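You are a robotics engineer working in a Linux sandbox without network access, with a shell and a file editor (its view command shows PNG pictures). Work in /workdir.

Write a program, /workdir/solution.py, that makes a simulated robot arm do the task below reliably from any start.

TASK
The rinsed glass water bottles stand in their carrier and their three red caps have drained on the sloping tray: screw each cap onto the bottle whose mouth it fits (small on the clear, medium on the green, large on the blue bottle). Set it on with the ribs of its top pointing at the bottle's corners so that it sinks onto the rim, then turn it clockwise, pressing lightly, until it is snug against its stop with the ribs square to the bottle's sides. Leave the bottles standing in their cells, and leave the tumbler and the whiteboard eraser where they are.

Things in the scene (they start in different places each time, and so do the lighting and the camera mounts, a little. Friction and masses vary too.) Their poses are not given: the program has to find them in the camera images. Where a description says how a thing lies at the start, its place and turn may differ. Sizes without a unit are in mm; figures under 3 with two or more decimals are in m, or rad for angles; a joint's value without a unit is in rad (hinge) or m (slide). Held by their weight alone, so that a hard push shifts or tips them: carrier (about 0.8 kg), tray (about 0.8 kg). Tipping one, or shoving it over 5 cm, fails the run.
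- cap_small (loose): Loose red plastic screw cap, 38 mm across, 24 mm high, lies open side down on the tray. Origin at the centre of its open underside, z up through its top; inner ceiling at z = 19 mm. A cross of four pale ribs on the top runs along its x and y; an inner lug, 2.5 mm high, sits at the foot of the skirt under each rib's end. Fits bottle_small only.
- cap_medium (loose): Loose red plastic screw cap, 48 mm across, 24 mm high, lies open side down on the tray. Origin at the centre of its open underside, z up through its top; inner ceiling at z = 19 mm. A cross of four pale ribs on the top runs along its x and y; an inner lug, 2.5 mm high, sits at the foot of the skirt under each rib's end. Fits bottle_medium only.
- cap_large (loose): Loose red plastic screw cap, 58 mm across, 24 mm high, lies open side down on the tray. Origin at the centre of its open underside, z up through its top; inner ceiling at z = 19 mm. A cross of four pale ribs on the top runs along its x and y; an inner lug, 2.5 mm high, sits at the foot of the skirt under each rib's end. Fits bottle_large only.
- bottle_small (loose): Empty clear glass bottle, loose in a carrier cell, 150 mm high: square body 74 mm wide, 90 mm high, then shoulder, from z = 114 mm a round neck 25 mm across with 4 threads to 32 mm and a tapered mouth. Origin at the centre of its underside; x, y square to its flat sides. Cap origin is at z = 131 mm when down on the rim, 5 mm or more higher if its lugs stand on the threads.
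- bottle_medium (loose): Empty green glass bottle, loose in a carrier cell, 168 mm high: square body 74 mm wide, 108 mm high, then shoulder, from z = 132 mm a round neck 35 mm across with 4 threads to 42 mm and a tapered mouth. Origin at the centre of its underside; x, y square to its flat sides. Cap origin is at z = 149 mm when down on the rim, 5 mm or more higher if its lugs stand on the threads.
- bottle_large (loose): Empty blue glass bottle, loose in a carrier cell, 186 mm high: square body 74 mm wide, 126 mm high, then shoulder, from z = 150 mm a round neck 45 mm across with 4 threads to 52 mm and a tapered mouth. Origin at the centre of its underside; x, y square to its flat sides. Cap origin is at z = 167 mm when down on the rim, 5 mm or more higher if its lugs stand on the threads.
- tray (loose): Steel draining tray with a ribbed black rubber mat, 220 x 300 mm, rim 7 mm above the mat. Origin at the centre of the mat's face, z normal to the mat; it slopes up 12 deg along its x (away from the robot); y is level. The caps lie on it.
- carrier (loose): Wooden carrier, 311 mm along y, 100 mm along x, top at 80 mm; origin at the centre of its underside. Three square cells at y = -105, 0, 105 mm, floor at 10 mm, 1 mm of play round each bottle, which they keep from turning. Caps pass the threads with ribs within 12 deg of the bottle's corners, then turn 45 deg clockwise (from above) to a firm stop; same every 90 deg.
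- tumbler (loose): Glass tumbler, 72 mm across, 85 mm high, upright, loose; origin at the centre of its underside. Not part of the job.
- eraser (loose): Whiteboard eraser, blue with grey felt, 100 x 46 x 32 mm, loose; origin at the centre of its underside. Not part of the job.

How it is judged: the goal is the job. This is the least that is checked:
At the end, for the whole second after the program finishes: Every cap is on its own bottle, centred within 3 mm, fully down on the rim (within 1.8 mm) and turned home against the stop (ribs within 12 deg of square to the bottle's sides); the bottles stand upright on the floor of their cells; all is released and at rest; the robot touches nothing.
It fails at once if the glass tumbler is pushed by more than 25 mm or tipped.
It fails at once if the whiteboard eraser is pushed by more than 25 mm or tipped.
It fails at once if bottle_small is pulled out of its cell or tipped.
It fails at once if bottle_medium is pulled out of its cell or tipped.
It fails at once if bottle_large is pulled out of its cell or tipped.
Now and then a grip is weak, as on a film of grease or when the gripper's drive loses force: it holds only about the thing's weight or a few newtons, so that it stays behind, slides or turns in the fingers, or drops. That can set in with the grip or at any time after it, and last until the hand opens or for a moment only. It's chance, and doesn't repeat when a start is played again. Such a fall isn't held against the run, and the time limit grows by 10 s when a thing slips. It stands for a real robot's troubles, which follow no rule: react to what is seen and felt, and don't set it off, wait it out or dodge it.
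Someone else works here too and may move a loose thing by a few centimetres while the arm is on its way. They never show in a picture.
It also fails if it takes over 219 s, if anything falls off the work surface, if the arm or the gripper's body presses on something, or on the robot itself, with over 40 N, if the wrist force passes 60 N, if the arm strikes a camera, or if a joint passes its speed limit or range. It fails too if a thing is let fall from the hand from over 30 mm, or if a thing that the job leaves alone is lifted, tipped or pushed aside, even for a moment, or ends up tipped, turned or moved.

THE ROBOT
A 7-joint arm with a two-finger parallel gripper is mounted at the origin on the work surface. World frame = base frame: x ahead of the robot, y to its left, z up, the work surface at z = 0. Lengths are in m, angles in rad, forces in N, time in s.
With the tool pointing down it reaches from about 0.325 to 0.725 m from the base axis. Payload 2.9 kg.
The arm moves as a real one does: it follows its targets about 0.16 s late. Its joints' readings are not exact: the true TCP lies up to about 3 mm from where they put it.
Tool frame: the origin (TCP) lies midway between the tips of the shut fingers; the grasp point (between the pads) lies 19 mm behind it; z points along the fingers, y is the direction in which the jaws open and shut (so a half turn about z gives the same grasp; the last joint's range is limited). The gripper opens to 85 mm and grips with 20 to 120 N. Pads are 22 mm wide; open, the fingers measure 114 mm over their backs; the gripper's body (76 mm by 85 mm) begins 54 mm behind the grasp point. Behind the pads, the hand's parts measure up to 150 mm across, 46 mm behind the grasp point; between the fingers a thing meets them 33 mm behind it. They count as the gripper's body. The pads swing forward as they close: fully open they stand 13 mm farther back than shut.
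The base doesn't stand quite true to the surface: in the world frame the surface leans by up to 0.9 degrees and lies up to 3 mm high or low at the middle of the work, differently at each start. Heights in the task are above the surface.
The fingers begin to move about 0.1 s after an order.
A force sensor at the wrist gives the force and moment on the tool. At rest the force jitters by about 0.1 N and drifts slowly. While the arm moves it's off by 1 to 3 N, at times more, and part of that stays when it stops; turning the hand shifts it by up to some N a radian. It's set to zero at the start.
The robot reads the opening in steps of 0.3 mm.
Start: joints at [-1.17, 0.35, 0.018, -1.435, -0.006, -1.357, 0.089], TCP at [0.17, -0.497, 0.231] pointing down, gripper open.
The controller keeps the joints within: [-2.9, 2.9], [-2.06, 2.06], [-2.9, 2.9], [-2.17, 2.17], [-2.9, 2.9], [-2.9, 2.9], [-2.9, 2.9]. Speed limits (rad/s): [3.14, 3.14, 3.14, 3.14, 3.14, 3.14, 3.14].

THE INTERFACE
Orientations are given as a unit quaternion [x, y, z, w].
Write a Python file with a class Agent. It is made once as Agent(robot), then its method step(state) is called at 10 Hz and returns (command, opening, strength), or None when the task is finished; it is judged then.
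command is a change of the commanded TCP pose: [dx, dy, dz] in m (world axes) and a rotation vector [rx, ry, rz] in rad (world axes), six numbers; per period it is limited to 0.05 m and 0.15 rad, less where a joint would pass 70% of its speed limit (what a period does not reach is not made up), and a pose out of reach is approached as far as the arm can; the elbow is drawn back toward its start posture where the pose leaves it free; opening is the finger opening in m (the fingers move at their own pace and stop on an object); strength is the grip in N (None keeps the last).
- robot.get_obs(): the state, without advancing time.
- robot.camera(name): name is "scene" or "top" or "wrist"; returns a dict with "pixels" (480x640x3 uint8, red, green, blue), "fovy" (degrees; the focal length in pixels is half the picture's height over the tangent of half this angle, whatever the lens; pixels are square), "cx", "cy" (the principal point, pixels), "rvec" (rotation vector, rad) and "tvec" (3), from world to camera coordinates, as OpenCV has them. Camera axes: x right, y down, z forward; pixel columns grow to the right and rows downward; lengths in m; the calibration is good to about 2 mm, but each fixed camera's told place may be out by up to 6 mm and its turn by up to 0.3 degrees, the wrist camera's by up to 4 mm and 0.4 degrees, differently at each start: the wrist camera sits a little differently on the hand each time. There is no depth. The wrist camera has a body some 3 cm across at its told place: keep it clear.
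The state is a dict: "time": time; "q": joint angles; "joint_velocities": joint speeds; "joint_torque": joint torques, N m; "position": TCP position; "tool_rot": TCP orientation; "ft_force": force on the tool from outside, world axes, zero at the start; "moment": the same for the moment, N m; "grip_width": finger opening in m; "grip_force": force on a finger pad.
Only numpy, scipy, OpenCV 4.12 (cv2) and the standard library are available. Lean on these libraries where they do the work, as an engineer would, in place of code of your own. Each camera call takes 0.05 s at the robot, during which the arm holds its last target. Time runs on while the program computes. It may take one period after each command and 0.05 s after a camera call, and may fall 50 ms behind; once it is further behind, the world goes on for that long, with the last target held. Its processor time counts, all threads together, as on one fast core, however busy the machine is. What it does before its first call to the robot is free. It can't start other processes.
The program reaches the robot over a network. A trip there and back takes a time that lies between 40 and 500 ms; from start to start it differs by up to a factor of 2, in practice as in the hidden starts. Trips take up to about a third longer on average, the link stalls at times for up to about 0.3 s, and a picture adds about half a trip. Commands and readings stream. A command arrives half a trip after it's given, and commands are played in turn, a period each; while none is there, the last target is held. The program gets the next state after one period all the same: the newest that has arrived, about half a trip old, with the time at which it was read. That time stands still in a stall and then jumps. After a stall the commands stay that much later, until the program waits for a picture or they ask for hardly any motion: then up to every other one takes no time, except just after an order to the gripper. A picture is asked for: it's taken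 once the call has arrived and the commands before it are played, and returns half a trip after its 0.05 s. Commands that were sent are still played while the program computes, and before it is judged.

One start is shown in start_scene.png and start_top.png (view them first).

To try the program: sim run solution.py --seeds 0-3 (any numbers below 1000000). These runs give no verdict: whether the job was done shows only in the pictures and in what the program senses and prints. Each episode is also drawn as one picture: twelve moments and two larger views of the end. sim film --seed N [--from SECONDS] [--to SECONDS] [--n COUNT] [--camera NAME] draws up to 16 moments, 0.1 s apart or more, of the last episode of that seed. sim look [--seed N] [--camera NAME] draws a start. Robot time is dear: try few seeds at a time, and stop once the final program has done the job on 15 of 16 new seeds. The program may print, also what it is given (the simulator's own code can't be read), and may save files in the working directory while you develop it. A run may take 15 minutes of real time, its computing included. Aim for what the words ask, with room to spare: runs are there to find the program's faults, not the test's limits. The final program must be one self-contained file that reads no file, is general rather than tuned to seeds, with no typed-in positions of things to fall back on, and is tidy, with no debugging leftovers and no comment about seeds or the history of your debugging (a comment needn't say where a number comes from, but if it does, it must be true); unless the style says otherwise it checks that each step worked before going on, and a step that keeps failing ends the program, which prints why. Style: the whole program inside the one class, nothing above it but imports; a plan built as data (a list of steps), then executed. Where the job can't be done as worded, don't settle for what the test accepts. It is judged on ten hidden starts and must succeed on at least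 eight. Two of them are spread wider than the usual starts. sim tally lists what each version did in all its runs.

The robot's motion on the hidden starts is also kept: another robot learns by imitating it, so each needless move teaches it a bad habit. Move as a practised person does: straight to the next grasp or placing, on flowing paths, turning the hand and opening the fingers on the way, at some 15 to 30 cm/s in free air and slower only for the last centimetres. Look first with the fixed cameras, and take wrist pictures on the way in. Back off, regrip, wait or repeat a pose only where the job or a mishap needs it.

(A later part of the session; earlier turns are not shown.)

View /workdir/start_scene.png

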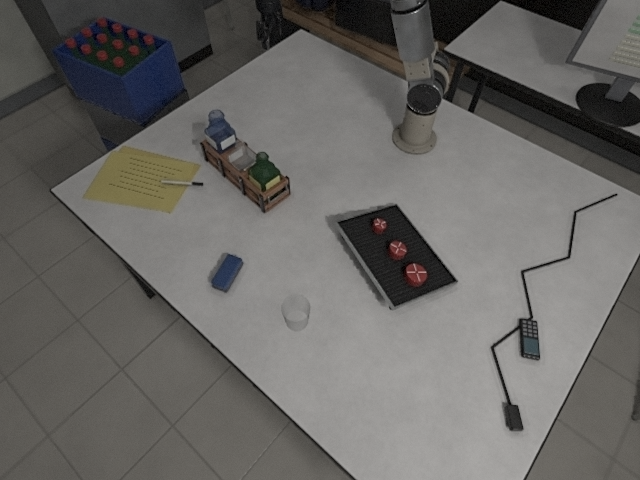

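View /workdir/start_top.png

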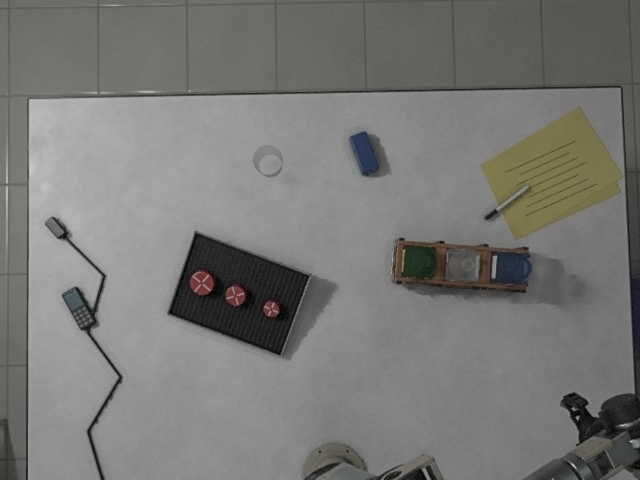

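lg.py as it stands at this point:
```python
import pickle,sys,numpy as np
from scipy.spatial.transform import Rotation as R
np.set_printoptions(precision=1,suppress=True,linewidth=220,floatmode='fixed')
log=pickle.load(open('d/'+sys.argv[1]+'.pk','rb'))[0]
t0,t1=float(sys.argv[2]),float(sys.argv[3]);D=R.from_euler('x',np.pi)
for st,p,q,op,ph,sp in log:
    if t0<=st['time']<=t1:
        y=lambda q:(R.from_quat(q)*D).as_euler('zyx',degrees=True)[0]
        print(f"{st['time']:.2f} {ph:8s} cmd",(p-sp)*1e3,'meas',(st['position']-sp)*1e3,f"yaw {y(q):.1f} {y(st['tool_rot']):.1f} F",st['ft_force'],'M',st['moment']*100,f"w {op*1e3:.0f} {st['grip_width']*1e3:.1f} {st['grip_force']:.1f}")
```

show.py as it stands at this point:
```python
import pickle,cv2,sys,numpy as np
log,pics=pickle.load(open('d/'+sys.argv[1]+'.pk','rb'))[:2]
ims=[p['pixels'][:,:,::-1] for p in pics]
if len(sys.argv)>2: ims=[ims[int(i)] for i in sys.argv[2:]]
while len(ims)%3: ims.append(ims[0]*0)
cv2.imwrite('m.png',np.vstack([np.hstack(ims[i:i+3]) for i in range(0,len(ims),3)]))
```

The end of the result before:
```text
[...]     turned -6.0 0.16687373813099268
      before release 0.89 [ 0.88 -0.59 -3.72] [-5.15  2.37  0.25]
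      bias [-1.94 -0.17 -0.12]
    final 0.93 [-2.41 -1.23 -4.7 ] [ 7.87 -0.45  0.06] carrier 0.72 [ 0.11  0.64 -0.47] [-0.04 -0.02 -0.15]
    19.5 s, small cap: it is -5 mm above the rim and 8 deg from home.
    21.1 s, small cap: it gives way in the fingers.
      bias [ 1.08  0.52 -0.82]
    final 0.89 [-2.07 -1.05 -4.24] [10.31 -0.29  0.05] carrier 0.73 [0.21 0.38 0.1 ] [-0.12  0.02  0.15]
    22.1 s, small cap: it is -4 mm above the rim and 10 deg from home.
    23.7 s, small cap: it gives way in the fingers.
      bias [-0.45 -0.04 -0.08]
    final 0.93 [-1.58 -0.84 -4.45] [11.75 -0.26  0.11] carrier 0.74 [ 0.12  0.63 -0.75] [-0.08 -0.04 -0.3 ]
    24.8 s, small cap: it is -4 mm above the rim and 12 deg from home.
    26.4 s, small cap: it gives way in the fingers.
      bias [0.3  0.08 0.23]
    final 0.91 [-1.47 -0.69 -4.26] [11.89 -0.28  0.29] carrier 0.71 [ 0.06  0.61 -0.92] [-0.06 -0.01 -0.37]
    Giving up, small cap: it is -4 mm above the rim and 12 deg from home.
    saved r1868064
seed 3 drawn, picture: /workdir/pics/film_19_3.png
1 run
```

```bash
cd /workdir; python3 lg.py r1868064 9 22 | cut -c1-170; python3 show.py r1868064 3 4 5
```

View /workdir/m.png

```text
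10.01 lower    cmd [575.1  12.8 223.6] meas [573.8   8.0 225.6] yaw 56.8 56.9 F [-0.6 -0.4 -0.5] M [ 1.2  3.3 -0.7] w 0 36.5 25.0
10.12 lower    cmd [578.2  18.4 221.8] meas [573.8   7.9 225.5] yaw 56.7 56.9 F [-0.6 -0.3 -0.5] M [ 0.0  2.9 -0.3] w 0 36.5 25.0
10.22 lower    cmd [582.0  25.6 219.6] meas [573.8   7.9 225.5] yaw 56.5 56.9 F [-0.6 -0.3 -0.4] M [-0.7  2.6 -0.7] w 0 36.5 25.0
10.32 lower    cmd [586.2  33.4 217.2] meas [573.8   7.9 225.4] yaw 56.2 56.9 F [-0.7 -0.2 -0.5] M [0.4 3.2 0.5] w 0 36.5 25.0
10.43 lower    cmd [590.5  41.2 214.8] meas [573.8   7.8 225.4] yaw 55.9 56.9 F [-0.6 -0.4 -0.4] M [-0.6  2.0  1.2] w 0 36.5 25.0
10.53 lower    cmd [594.3  48.3 211.7] meas [573.8   7.8 225.4] yaw 55.5 56.9 F [-0.7 -0.2 -0.5] M [ 0.7  3.3 -1.6] w 0 36.5 25.0
10.62 lower    cmd [597.1  53.5 207.0] meas [574.1   8.0 225.3] yaw 55.2 56.9 F [-0.7 -0.4 -0.8] M [-0.5  4.1  0.4] w 0 36.5 25.0
10.68 lower    cmd [598.5  56.0 200.0] meas [574.6   8.5 225.1] yaw 54.9 56.9 F [-0.8 -0.5 -0.7] M [-1.3  4.3  0.7] w 0 36.5 25.0
10.78 lower    cmd [598.8  56.7 191.4] meas [576.1  10.1 224.3] yaw 54.6 56.7 F [-0.9 -0.3 -0.7] M [-0.9  4.1  1.0] w 0 36.5 25.0
10.92 lower    cmd [598.8  56.7 182.6] meas [579.5  14.1 222.2] yaw 54.4 56.2 F [-0.9 -0.7 -0.3] M [-1.3  4.8  0.6] w 0 36.5 25.0
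11.02 lower    cmd [598.8  56.7 175.3] meas [582.7  19.1 220.1] yaw 54.2 55.8 F [-0.5 -0.8 -0.5] M [-3.9  2.7 -0.7] w 0 36.5 25.0
11.07 lower    cmd [598.8  56.7 170.6] meas [584.6  23.3 219.0] yaw 54.1 55.7 F [-0.6 -0.5 -0.9] M [-2.2  2.0 -1.1] w 0 36.5 25.0
11.17 lower    cmd [598.8  56.7 168.7] meas [588.6  34.5 216.4] yaw 54.1 55.7 F [-0.8 -0.3 -1.0] M [-2.9  1.7 -0.6] w 0 36.5 25.0
11.27 seat     cmd [ 0.0  0.0 21.4] meas [-6.5 -9.8 68.1] yaw 54.1 55.9 F [-0.9 -0.3 -1.1] M [-2.0  2.0  0.9] w 0 36.5 25.0
11.37 seat     cmd [ 0.0  0.0 19.4] meas [-3.5  0.5 64.2] yaw 54.1 56.0 F [-0.6  2.6 -0.1] M [18.8  5.9  0.0] w 0 36.5 25.0
11.47 seat     cmd [ 0.0  0.0 17.4] meas [-0.5  1.3 58.9] yaw 54.1 55.4 F [-1.1 -0.2 -1.0] M [-1.0  4.2 -0.9] w 0 36.5 25.0
11.58 seat     cmd [ 0.0  0.0 15.4] meas [ 3.0  1.1 52.3] yaw 54.1 54.8 F [-0.6  0.0  0.3] M [0.5 2.0 0.2] w 0 36.5 25.0
11.68 seat     cmd [ 0.0  0.0 13.4] meas [ 2.8  0.1 43.2] yaw 54.1 54.5 F [-0.5 -0.2 -0.8] M [0.3 4.9 0.0] w 0 36.5 25.0
11.78 seat     cmd [ 0.0  0.0 11.4] meas [ 2.4 -1.1 35.3] yaw 54.1 54.3 F [-1.1 -0.4 -1.0] M [-0.8  4.6 -0.5] w 0 36.5 25.0
11.88 seat     cmd [0.0 0.0 9.4] meas [ 2.0 -1.3 29.5] yaw 54.1 54.2 F [ 0.0 -0.2 -0.7] M [ 0.2  3.4 -0.2] w 0 36.5 25.0
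11.96 seat     cmd [0.0 0.0 7.4] meas [ 1.8 -1.1 26.7] yaw 54.1 54.1 F [-0.3  0.2 -1.0] M [ 0.6  3.9 -0.4] w 0 36.5 25.0
12.06 seat     cmd [0.0 0.0 5.4] meas [ 1.6 -0.8 23.9] yaw 54.1 54.0 F [-0.7 -0.3 -0.6] M [ 2.0  3.5 -0.4] w 0 36.5 25.0
12.20 seat     cmd [0.0 0.0 3.6] meas [ 1.4 -0.6 20.7] yaw 54.1 54.0 F [-0.7 -0.3 -0.5] M [-1.4  4.7  1.0] w 0 36.5 25.0
12.30 seat     cmd [0.0 0.0 2.4] meas [ 1.4 -0.4 18.6] yaw 54.1 54.0 F [-0.7 -0.2 -0.4] M [ 0.6  2.4 -0.2] w 0 36.5 25.0
12.30 seat     cmd [0.0 0.0 1.5] meas [ 1.4 -0.4 18.6] yaw 54.1 54.0 F [-0.7 -0.2 -0.4] M [ 0.6  2.4 -0.2] w 0 36.5 25.0
12.37 seat     cmd [0.0 0.0 0.9] meas [ 1.3 -0.4 17.2] yaw 54.1 54.0 F [-0.7 -0.4 -0.5] M [-0.1  3.1 -0.6] w 0 36.5 25.0
12.47 seat     cmd [0.0 0.0 0.5] meas [ 1.3 -0.3 15.1] yaw 54.1 54.0 F [-0.7 -0.4 -0.7] M [1.5 4.5 0.3] w 0 36.5 25.0
12.69 seat     cmd [0.0 0.0 0.2] meas [ 0.6 -0.7 10.6] yaw 54.1 54.0 F [-0.8 -0.4 -0.1] M [-5.6  6.5  1.1] w 0 36.5 25.0
12.76 seat     cmd [ 0.0  0.0 -0.1] meas [ 0.3 -0.9  9.3] yaw 54.1 54.0 F [-1.2 -0.8 -0.0] M [-10.6  15.9  -0.3] w 0 36.5 25.0
12.86 seat     cmd [ 0.0  0.0 -0.4] meas [ 0.6 -1.7  7.5] yaw 54.1 53.9 F [-1.6 -0.5  1.2] M [-8.3 21.2 -0.7] w 0 36.5 25.1
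12.99 seat     cmd [ 0.0  0.0 -0.7] meas [ 1.0 -2.8  4.8] yaw 54.1 53.8 F [-1.2  0.2 -0.7] M [ 5.7 16.7 -1.0] w 0 36.5 25.1
13.11 seat     cmd [ 0.0  0.0 -1.0] meas [ 1.2 -2.4  3.2] yaw 54.1 53.9 F [-1.2 -0.7 -0.5] M [-9.6 13.7 -0.5] w 0 36.5 25.0
13.22 seat     cmd [ 0.0  0.0 -1.3] meas [ 1.4 -2.1  2.5] yaw 54.1 53.9 F [-1.3 -0.5  1.4] M [-5.7 16.8 -1.1] w 0 36.5 25.1
13.32 turn     cmd [ 0.0 -0.0 -1.3] meas [ 1.6 -1.8  2.1] yaw 53.0 53.9 F [-1.2 -0.4  2.5] M [-6.6 17.0 -0.6] w 0 36.5 25.2
13.41 turn     cmd [ 0.1 -0.0 -1.4] meas [ 0.8 -1.5  0.9] yaw 50.7 53.9 F [-1.7 -1.0 -0.7] M [-11.0  24.9   0.4] w 0 36.5 25.1
13.51 turn     cmd [ 0.1 -0.1 -1.5] meas [ 0.9 -1.3  0.5] yaw 47.2 54.0 F [-1.7 -1.2 -0.0] M [-19.8  27.9  -1.3] w 0 36.5 25.1
13.53 turn     cmd [ 0.2 -0.1 -1.6] meas [ 0.9 -1.2  0.4] yaw 43.8 54.0 F [-1.8 -1.4 -0.2] M [-22.3  27.0  -1.1] w 0 36.5 25.1
13.59 turn     cmd [ 0.3 -0.2 -1.6] meas [ 0.9 -1.1  0.2] yaw 40.4 54.0 F [-1.7 -1.4 -0.3] M [-23.1  26.7  -0.3] w 0 36.5 25.1
13.69 turn     cmd [ 0.3 -0.2 -1.7] meas [ 0.9 -0.7  0.0] yaw 36.9 54.0 F [-1.9 -1.3 -0.1] M [-21.4  27.8  -0.3] w 0 36.5 25.1
13.93 turn     cmd [ 0.4 -0.3 -1.8] meas [ 0.9 -0.4 -0.6] yaw 33.5 54.0 F [-2.0 -1.3 -0.2] M [-22.8  32.9  -0.3] w 0 36.5 25.1
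13.97 turn     cmd [ 0.5 -0.3 -1.9] meas [ 0.9 -0.4 -0.7] yaw 30.0 54.0 F [-2.1 -1.4 -0.1] M [-23.5  34.0  -0.6] w 0 36.5 25.1
14.07 turn     cmd [ 0.5 -0.4 -1.9] meas [ 0.9 -0.4 -1.1] yaw 26.6 53.8 F [-2.3 -1.3 -0.0] M [-25.8  27.7  -0.1] w 0 36.5 25.1
14.19 turn     cmd [ 0.5 -0.5 -2.0] meas [ 0.6 -0.7 -1.7] yaw 23.2 52.2 F [-0.6 -1.7 -0.4] M [-26.4   5.4   0.4] w 0 36.5 25.0
14.29 turn     cmd [ 0.6 -0.5 -2.1] meas [-0.2 -0.8 -2.6] yaw 19.7 49.8 F [-0.0 -1.4 -0.6] M [-26.5  -1.6   0.2] w 0 36.5 25.0
14.38 turn     cmd [ 0.6 -0.6 -2.2] meas [-0.3 -0.9 -3.3] yaw 16.5 47.1 F [-0.1 -1.7 -0.3] M [-27.9  -3.8   0.4] w 0 36.5 25.0
14.48 turn     cmd [ 0.7 -0.7 -2.3] meas [-0.2 -0.8 -3.4] yaw 14.3 43.8 F [-0.2 -1.4 -0.8] M [-27.0  -2.4   0.5] w 0 36.5 25.0
14.58 turn     cmd [ 0.7 -0.7 -2.4] meas [-0.1 -0.9 -3.5] yaw 12.7 40.4 F [-0.4 -1.8 -0.3] M [-26.6  -2.2   1.6] w 0 36.5 25.0
14.68 turn     cmd [ 0.7 -0.7 -2.4] meas [-0.0 -0.8 -3.6] yaw 11.7 37.0 F [-0.6 -1.5 -0.5] M [-23.8   0.8  -0.3] w 0 36.5 25.0
14.82 turn     cmd [ 0.7 -0.7 -2.5] meas [ 0.1 -0.8 -3.8] yaw 10.9 32.2 F [-0.6 -1.7 -0.4] M [-24.7   2.6   1.4] w 0 36.5 25.0
14.93 turn     cmd [ 0.7 -0.7 -2.6] meas [ 0.1 -0.8 -3.9] yaw 10.4 28.7 F [-0.9 -1.6 -0.6] M [-24.2   3.9   0.3] w 0 36.5 25.0
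14.93 turn     cmd [ 0.7 -0.7 -2.7] meas [ 0.1 -0.8 -3.8] yaw 10.0 28.4 F [-0.9 -1.6 -0.4] M [-21.6   3.3  -0.5] w 0 36.5 25.0
14.93 turn     cmd [ 0.7 -0.8 -2.8] meas [ 0.1 -0.8 -3.8] yaw 9.6 28.4 F [-0.9 -1.6 -0.4] M [-21.6   3.3  -0.5] w 0 36.5 25.0
15.22 turn     cmd [ 0.7 -0.8 -2.8] meas [ 0.1 -0.8 -4.1] yaw 9.3 19.0 F [-1.0 -1.2 -0.2] M [-19.9   7.6  -1.1] w 0 36.5 25.0
15.32 turn     cmd [ 0.7 -0.8 -2.9] meas [ 0.1 -0.7 -4.2] yaw 8.9 16.3 F [-1.4 -0.9 -0.1] M [-17.0  14.0  -0.5] w 0 36.5 25.1
15.38 turn     cmd [ 0.7 -0.8 -3.0] meas [ 0.2 -0.7 -4.2] yaw 8.6 15.0 F [-0.8 -0.9  0.3] M [-17.0  15.2  -0.8] w 0 36.5 25.1
15.47 turn     cmd [ 0.7 -0.8 -3.1] meas [ 0.4 -0.6 -4.1] yaw 8.3 13.5 F [-1.7 -1.0 -1.0] M [-17.3  27.6  -0.5] w 0 36.5 25.0
15.57 turn     cmd [ 0.7 -0.8 -3.2] meas [ 0.7 -0.6 -3.7] yaw 7.9 12.4 F [-2.5 -1.3 -1.5] M [-16.8  43.6  -0.9] w 0 36.5 25.1
15.68 turn     cmd [ 0.7 -0.8 -3.3] meas [ 0.9 -0.7 -3.4] yaw 7.6 11.5 F [-2.3 -1.1 -1.6] M [-20.0  44.5   0.9] w 0 36.5 25.1
15.78 turn     cmd [ 0.7 -0.8 -3.4] meas [ 1.2 -0.7 -3.1] yaw 7.2 10.8 F [-2.1 -1.1 -2.0] M [-19.7  43.0   1.3] w 0 36.5 25.1
15.91 turn     cmd [ 0.7 -0.8 -3.5] meas [ 1.3 -0.6 -3.0] yaw 6.9 10.1 F [-2.3 -1.2 -2.1] M [-19.2  40.4  -0.0] w 0 36.5 25.2
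15.99 turn     cmd [ 0.7 -0.8 -3.6] meas [ 1.4 -0.6 -3.1] yaw 6.5 9.7 F [-2.3 -2.2 -1.8] M [-32.3  41.8   2.3] w 0 36.5 25.2
16.02 turn     cmd [ 0.7 -0.8 -3.7] meas [ 1.4 -0.5 -3.1] yaw 6.2 9.6 F [-2.6 -2.5 -1.6] M [-37.7  43.3   2.6] w 0 36.5 25.2
16.12 turn     cmd [ 0.7 -0.8 -3.8] meas [ 1.6 -0.6 -3.2] yaw 5.9 9.3 F [-3.2 -1.9 -1.6] M [-32.3  50.2   3.5] w 0 36.5 25.2
16.23 turn     cmd [ 0.7 -0.8 -3.9] meas [ 1.8 -0.5 -3.3] yaw 5.5 8.9 F [-3.3 -1.8 -1.0] M [-28.3  57.2   2.7] w 0 36.5 25.2
16.32 turn     cmd [ 0.7 -0.9 -4.0] meas [ 2.0 -0.6 -3.3] yaw 5.2 8.6 F [-3.6 -1.6 -0.9] M [-24.2  60.2   3.8] w 0 36.5 25.2
16.48 turn     cmd [ 0.7 -0.9 -4.0] meas [ 2.2 -0.6 -3.4] yaw 4.8 8.1 F [-3.9 -1.4 -0.5] M [-19.8  65.5   2.3] w 0 36.5 25.2
16.57 turn     cmd [ 0.7 -0.9 -4.1] meas [ 2.3 -0.7 -3.5] yaw 4.5 7.8 F [-4.3 -1.2  0.1] M [-18.8  74.1   5.2] w 0 36.5 25.3
16.66 turn     cmd [ 0.7 -0.9 -4.2] meas [ 2.4 -0.7 -3.5] yaw 4.1 7.5 F [-4.8 -1.1  0.8] M [-17.3  82.0   6.7] w 0 36.5 25.3
16.76 turn     cmd [ 0.7 -0.9 -4.3] meas [ 2.6 -0.8 -3.4] yaw 3.8 7.1 F [-3.8 -1.2 -0.9] M [-17.2  65.4   7.7] w 0 36.5 25.3
16.86 turn     cmd [ 0.7 -0.9 -4.4] meas [ 2.3 -0.8 -3.4] yaw 3.4 6.8 F [-3.4 -0.9 -0.9] M [-13.6  51.8   6.9] w 0 36.5 25.3
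16.96 turn     cmd [ 0.7 -0.9 -4.4] meas [ 2.2 -0.8 -3.4] yaw 3.1 6.5 F [-2.9 -0.6 -0.8] M [-12.1  48.2  11.2] w 0 36.5 25.2
17.10 turn     cmd [ 0.7 -0.9 -4.4] meas [ 2.1 -0.9 -3.4] yaw 3.1 6.0 F [-2.6 -0.6 -1.0] M [-9.5 44.1 16.1] w 0 36.5 25.2
17.20 turn     cmd [ 0.7 -0.9 -4.4] meas [ 2.0 -0.9 -3.4] yaw 3.1 5.7 F [-2.5 -0.4 -0.8] M [-11.8  47.2  17.2] w 0 36.5 25.2
17.27 turn     cmd [ 0.7 -0.9 -4.4] meas [ 2.0 -1.0 -3.5] yaw 3.1 5.4 F [-2.6 -0.7 -1.0] M [-11.1  49.5  18.1] w 0 36.5 25.2
17.37 release  cmd [ 0.7 -0.9 -4.4] meas [ 1.9 -1.1 -3.5] yaw 3.1 5.1 F [-3.1 -0.8 -0.4] M [-12.7  52.9  20.5] w 52 36.5 25.3
18.39 release  cmd [ 0.7 -0.9 -4.4] meas [ 1.9 -1.4 -3.6] yaw 3.1 3.1 F [-5.0 -1.5  3.6] M [-24.9  89.6  34.6] w 52 36.5 25.5
18.65 regrip   cmd [ 1.5 -1.1 -4.6] meas [ 1.9 -1.4 -3.6] yaw 3.0 3.1 F [-4.9 -1.4  3.5] M [-24.3  88.5  34.2] w 52 36.5 25.5
19.65 regrip   cmd [-0.1 -1.6 -5.0] meas [ 2.3 -1.0 -4.3] yaw 3.0 3.0 F [-0.3 -0.3 -0.2] M [-0.1  4.4  0.4] w 52 52.0 0.0
19.76 regrip   cmd [-1.6 -2.1 -5.5] meas [ 2.2 -1.1 -4.3] yaw 3.0 3.0 F [-0.3 -0.3 -0.3] M [-0.4  4.2 -0.6] w 52 52.0 0.0
19.86 regrip   cmd [-2.5 -2.4 -5.7] meas [ 2.1 -1.1 -4.0] yaw 3.0 3.0 F [-0.3 -0.2 -0.2] M [ 0.3  2.7 -0.5] w 52 52.0 0.0
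19.96 regrip   cmd [-2.8 -2.5 -5.8] meas [ 2.1 -1.1 -3.9] yaw 3.0 3.0 F [-0.4 -0.2 -0.1] M [ 0.1  2.6 -0.6] w 52 52.0 0.0
20.06 regrip   cmd [-2.8 -2.5 -5.8] meas [ 2.0 -1.1 -3.9] yaw 3.0 3.0 F [-0.4  0.0 -0.1] M [1.3 3.5 1.3] w 0 52.0 0.0
20.16 regrip   cmd [-2.8 -2.5 -5.8] meas [ 1.8 -1.2 -3.9] yaw 3.0 3.0 F [-0.3  0.0 -0.3] M [ 0.9  2.4 -0.7] w 0 52.0 0.0
20.26 regrip   cmd [-2.8 -2.5 -5.8] meas [-0.0 -1.5 -4.3] yaw 3.0 3.0 F [-0.4 -0.4 -0.3] M [ 0.7  3.8 -0.5] w 0 52.0 0.0
20.30 regrip   cmd [-2.8 -2.5 -5.8] meas [-0.7 -1.7 -4.4] yaw 3.0 3.0 F [-0.9  0.0 -0.5] M [-0.8  3.8  0.8] w 0 52.0 0.0
20.38 regrip   cmd [-2.8 -2.5 -5.8] meas [-0.9 -1.9 -4.5] yaw 3.0 3.0 F [-0.7 -0.2 -0.5] M [0.0 3.7 0.1] w 0 52.0 0.0
20.48 regrip   cmd [-2.8 -2.5 -5.8] meas [-1.1 -2.0 -4.7] yaw 3.0 3.0 F [-0.6 -0.1 -0.4] M [ 1.5  3.1 -1.3] w 0 52.0 0.0
20.63 regrip   cmd [-2.8 -2.5 -5.8] meas [-2.4 -2.4 -5.1] yaw 3.0 3.0 F [-0.4 -0.1 -0.5] M [-1.0  3.9  0.4] w 0 52.0 0.0
20.74 regrip   cmd [-2.8 -2.5 -5.8] meas [-3.1 -2.9 -5.3] yaw 3.0 3.1 F [-0.8 -0.3 -0.2] M [-0.7  4.3  0.9] w 0 52.0 0.0
20.84 regrip   cmd [-2.8 -2.5 -5.8] meas [-3.4 -3.0 -5.4] yaw 3.0 3.1 F [-0.5 -0.2 -0.4] M [-0.1  4.1  0.6] w 0 46.0 0.0
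20.95 seat     cmd [ 0.0  0.0 -5.0] meas [-2.8 -1.2 -4.1] yaw 3.0 3.2 F [-0.5 -0.1 -0.1] M [0.7 6.5 0.3] w 0 36.5 25.0
21.05 release  cmd [ 0.0  0.0 -5.0] meas [-2.8 -1.1 -4.2] yaw 3.0 3.2 F [-0.5 -0.2  0.7] M [ 0.1  5.0 -0.4] w 52 36.5 25.0
21.13 release  cmd [ 0.0  0.0 -5.0] meas [-2.8 -1.1 -4.2] yaw 3.0 3.1 F [-0.4  0.2  1.1] M [ 4.9  4.9 -0.3] w 52 36.5 25.0
21.23 regrip   cmd [-1.4 -0.7 -4.2] meas [-2.8 -1.2 -4.2] yaw 3.0 3.1 F [-0.3  0.2  1.2] M [5.0 3.0 0.4] w 52 36.5 25.0
```

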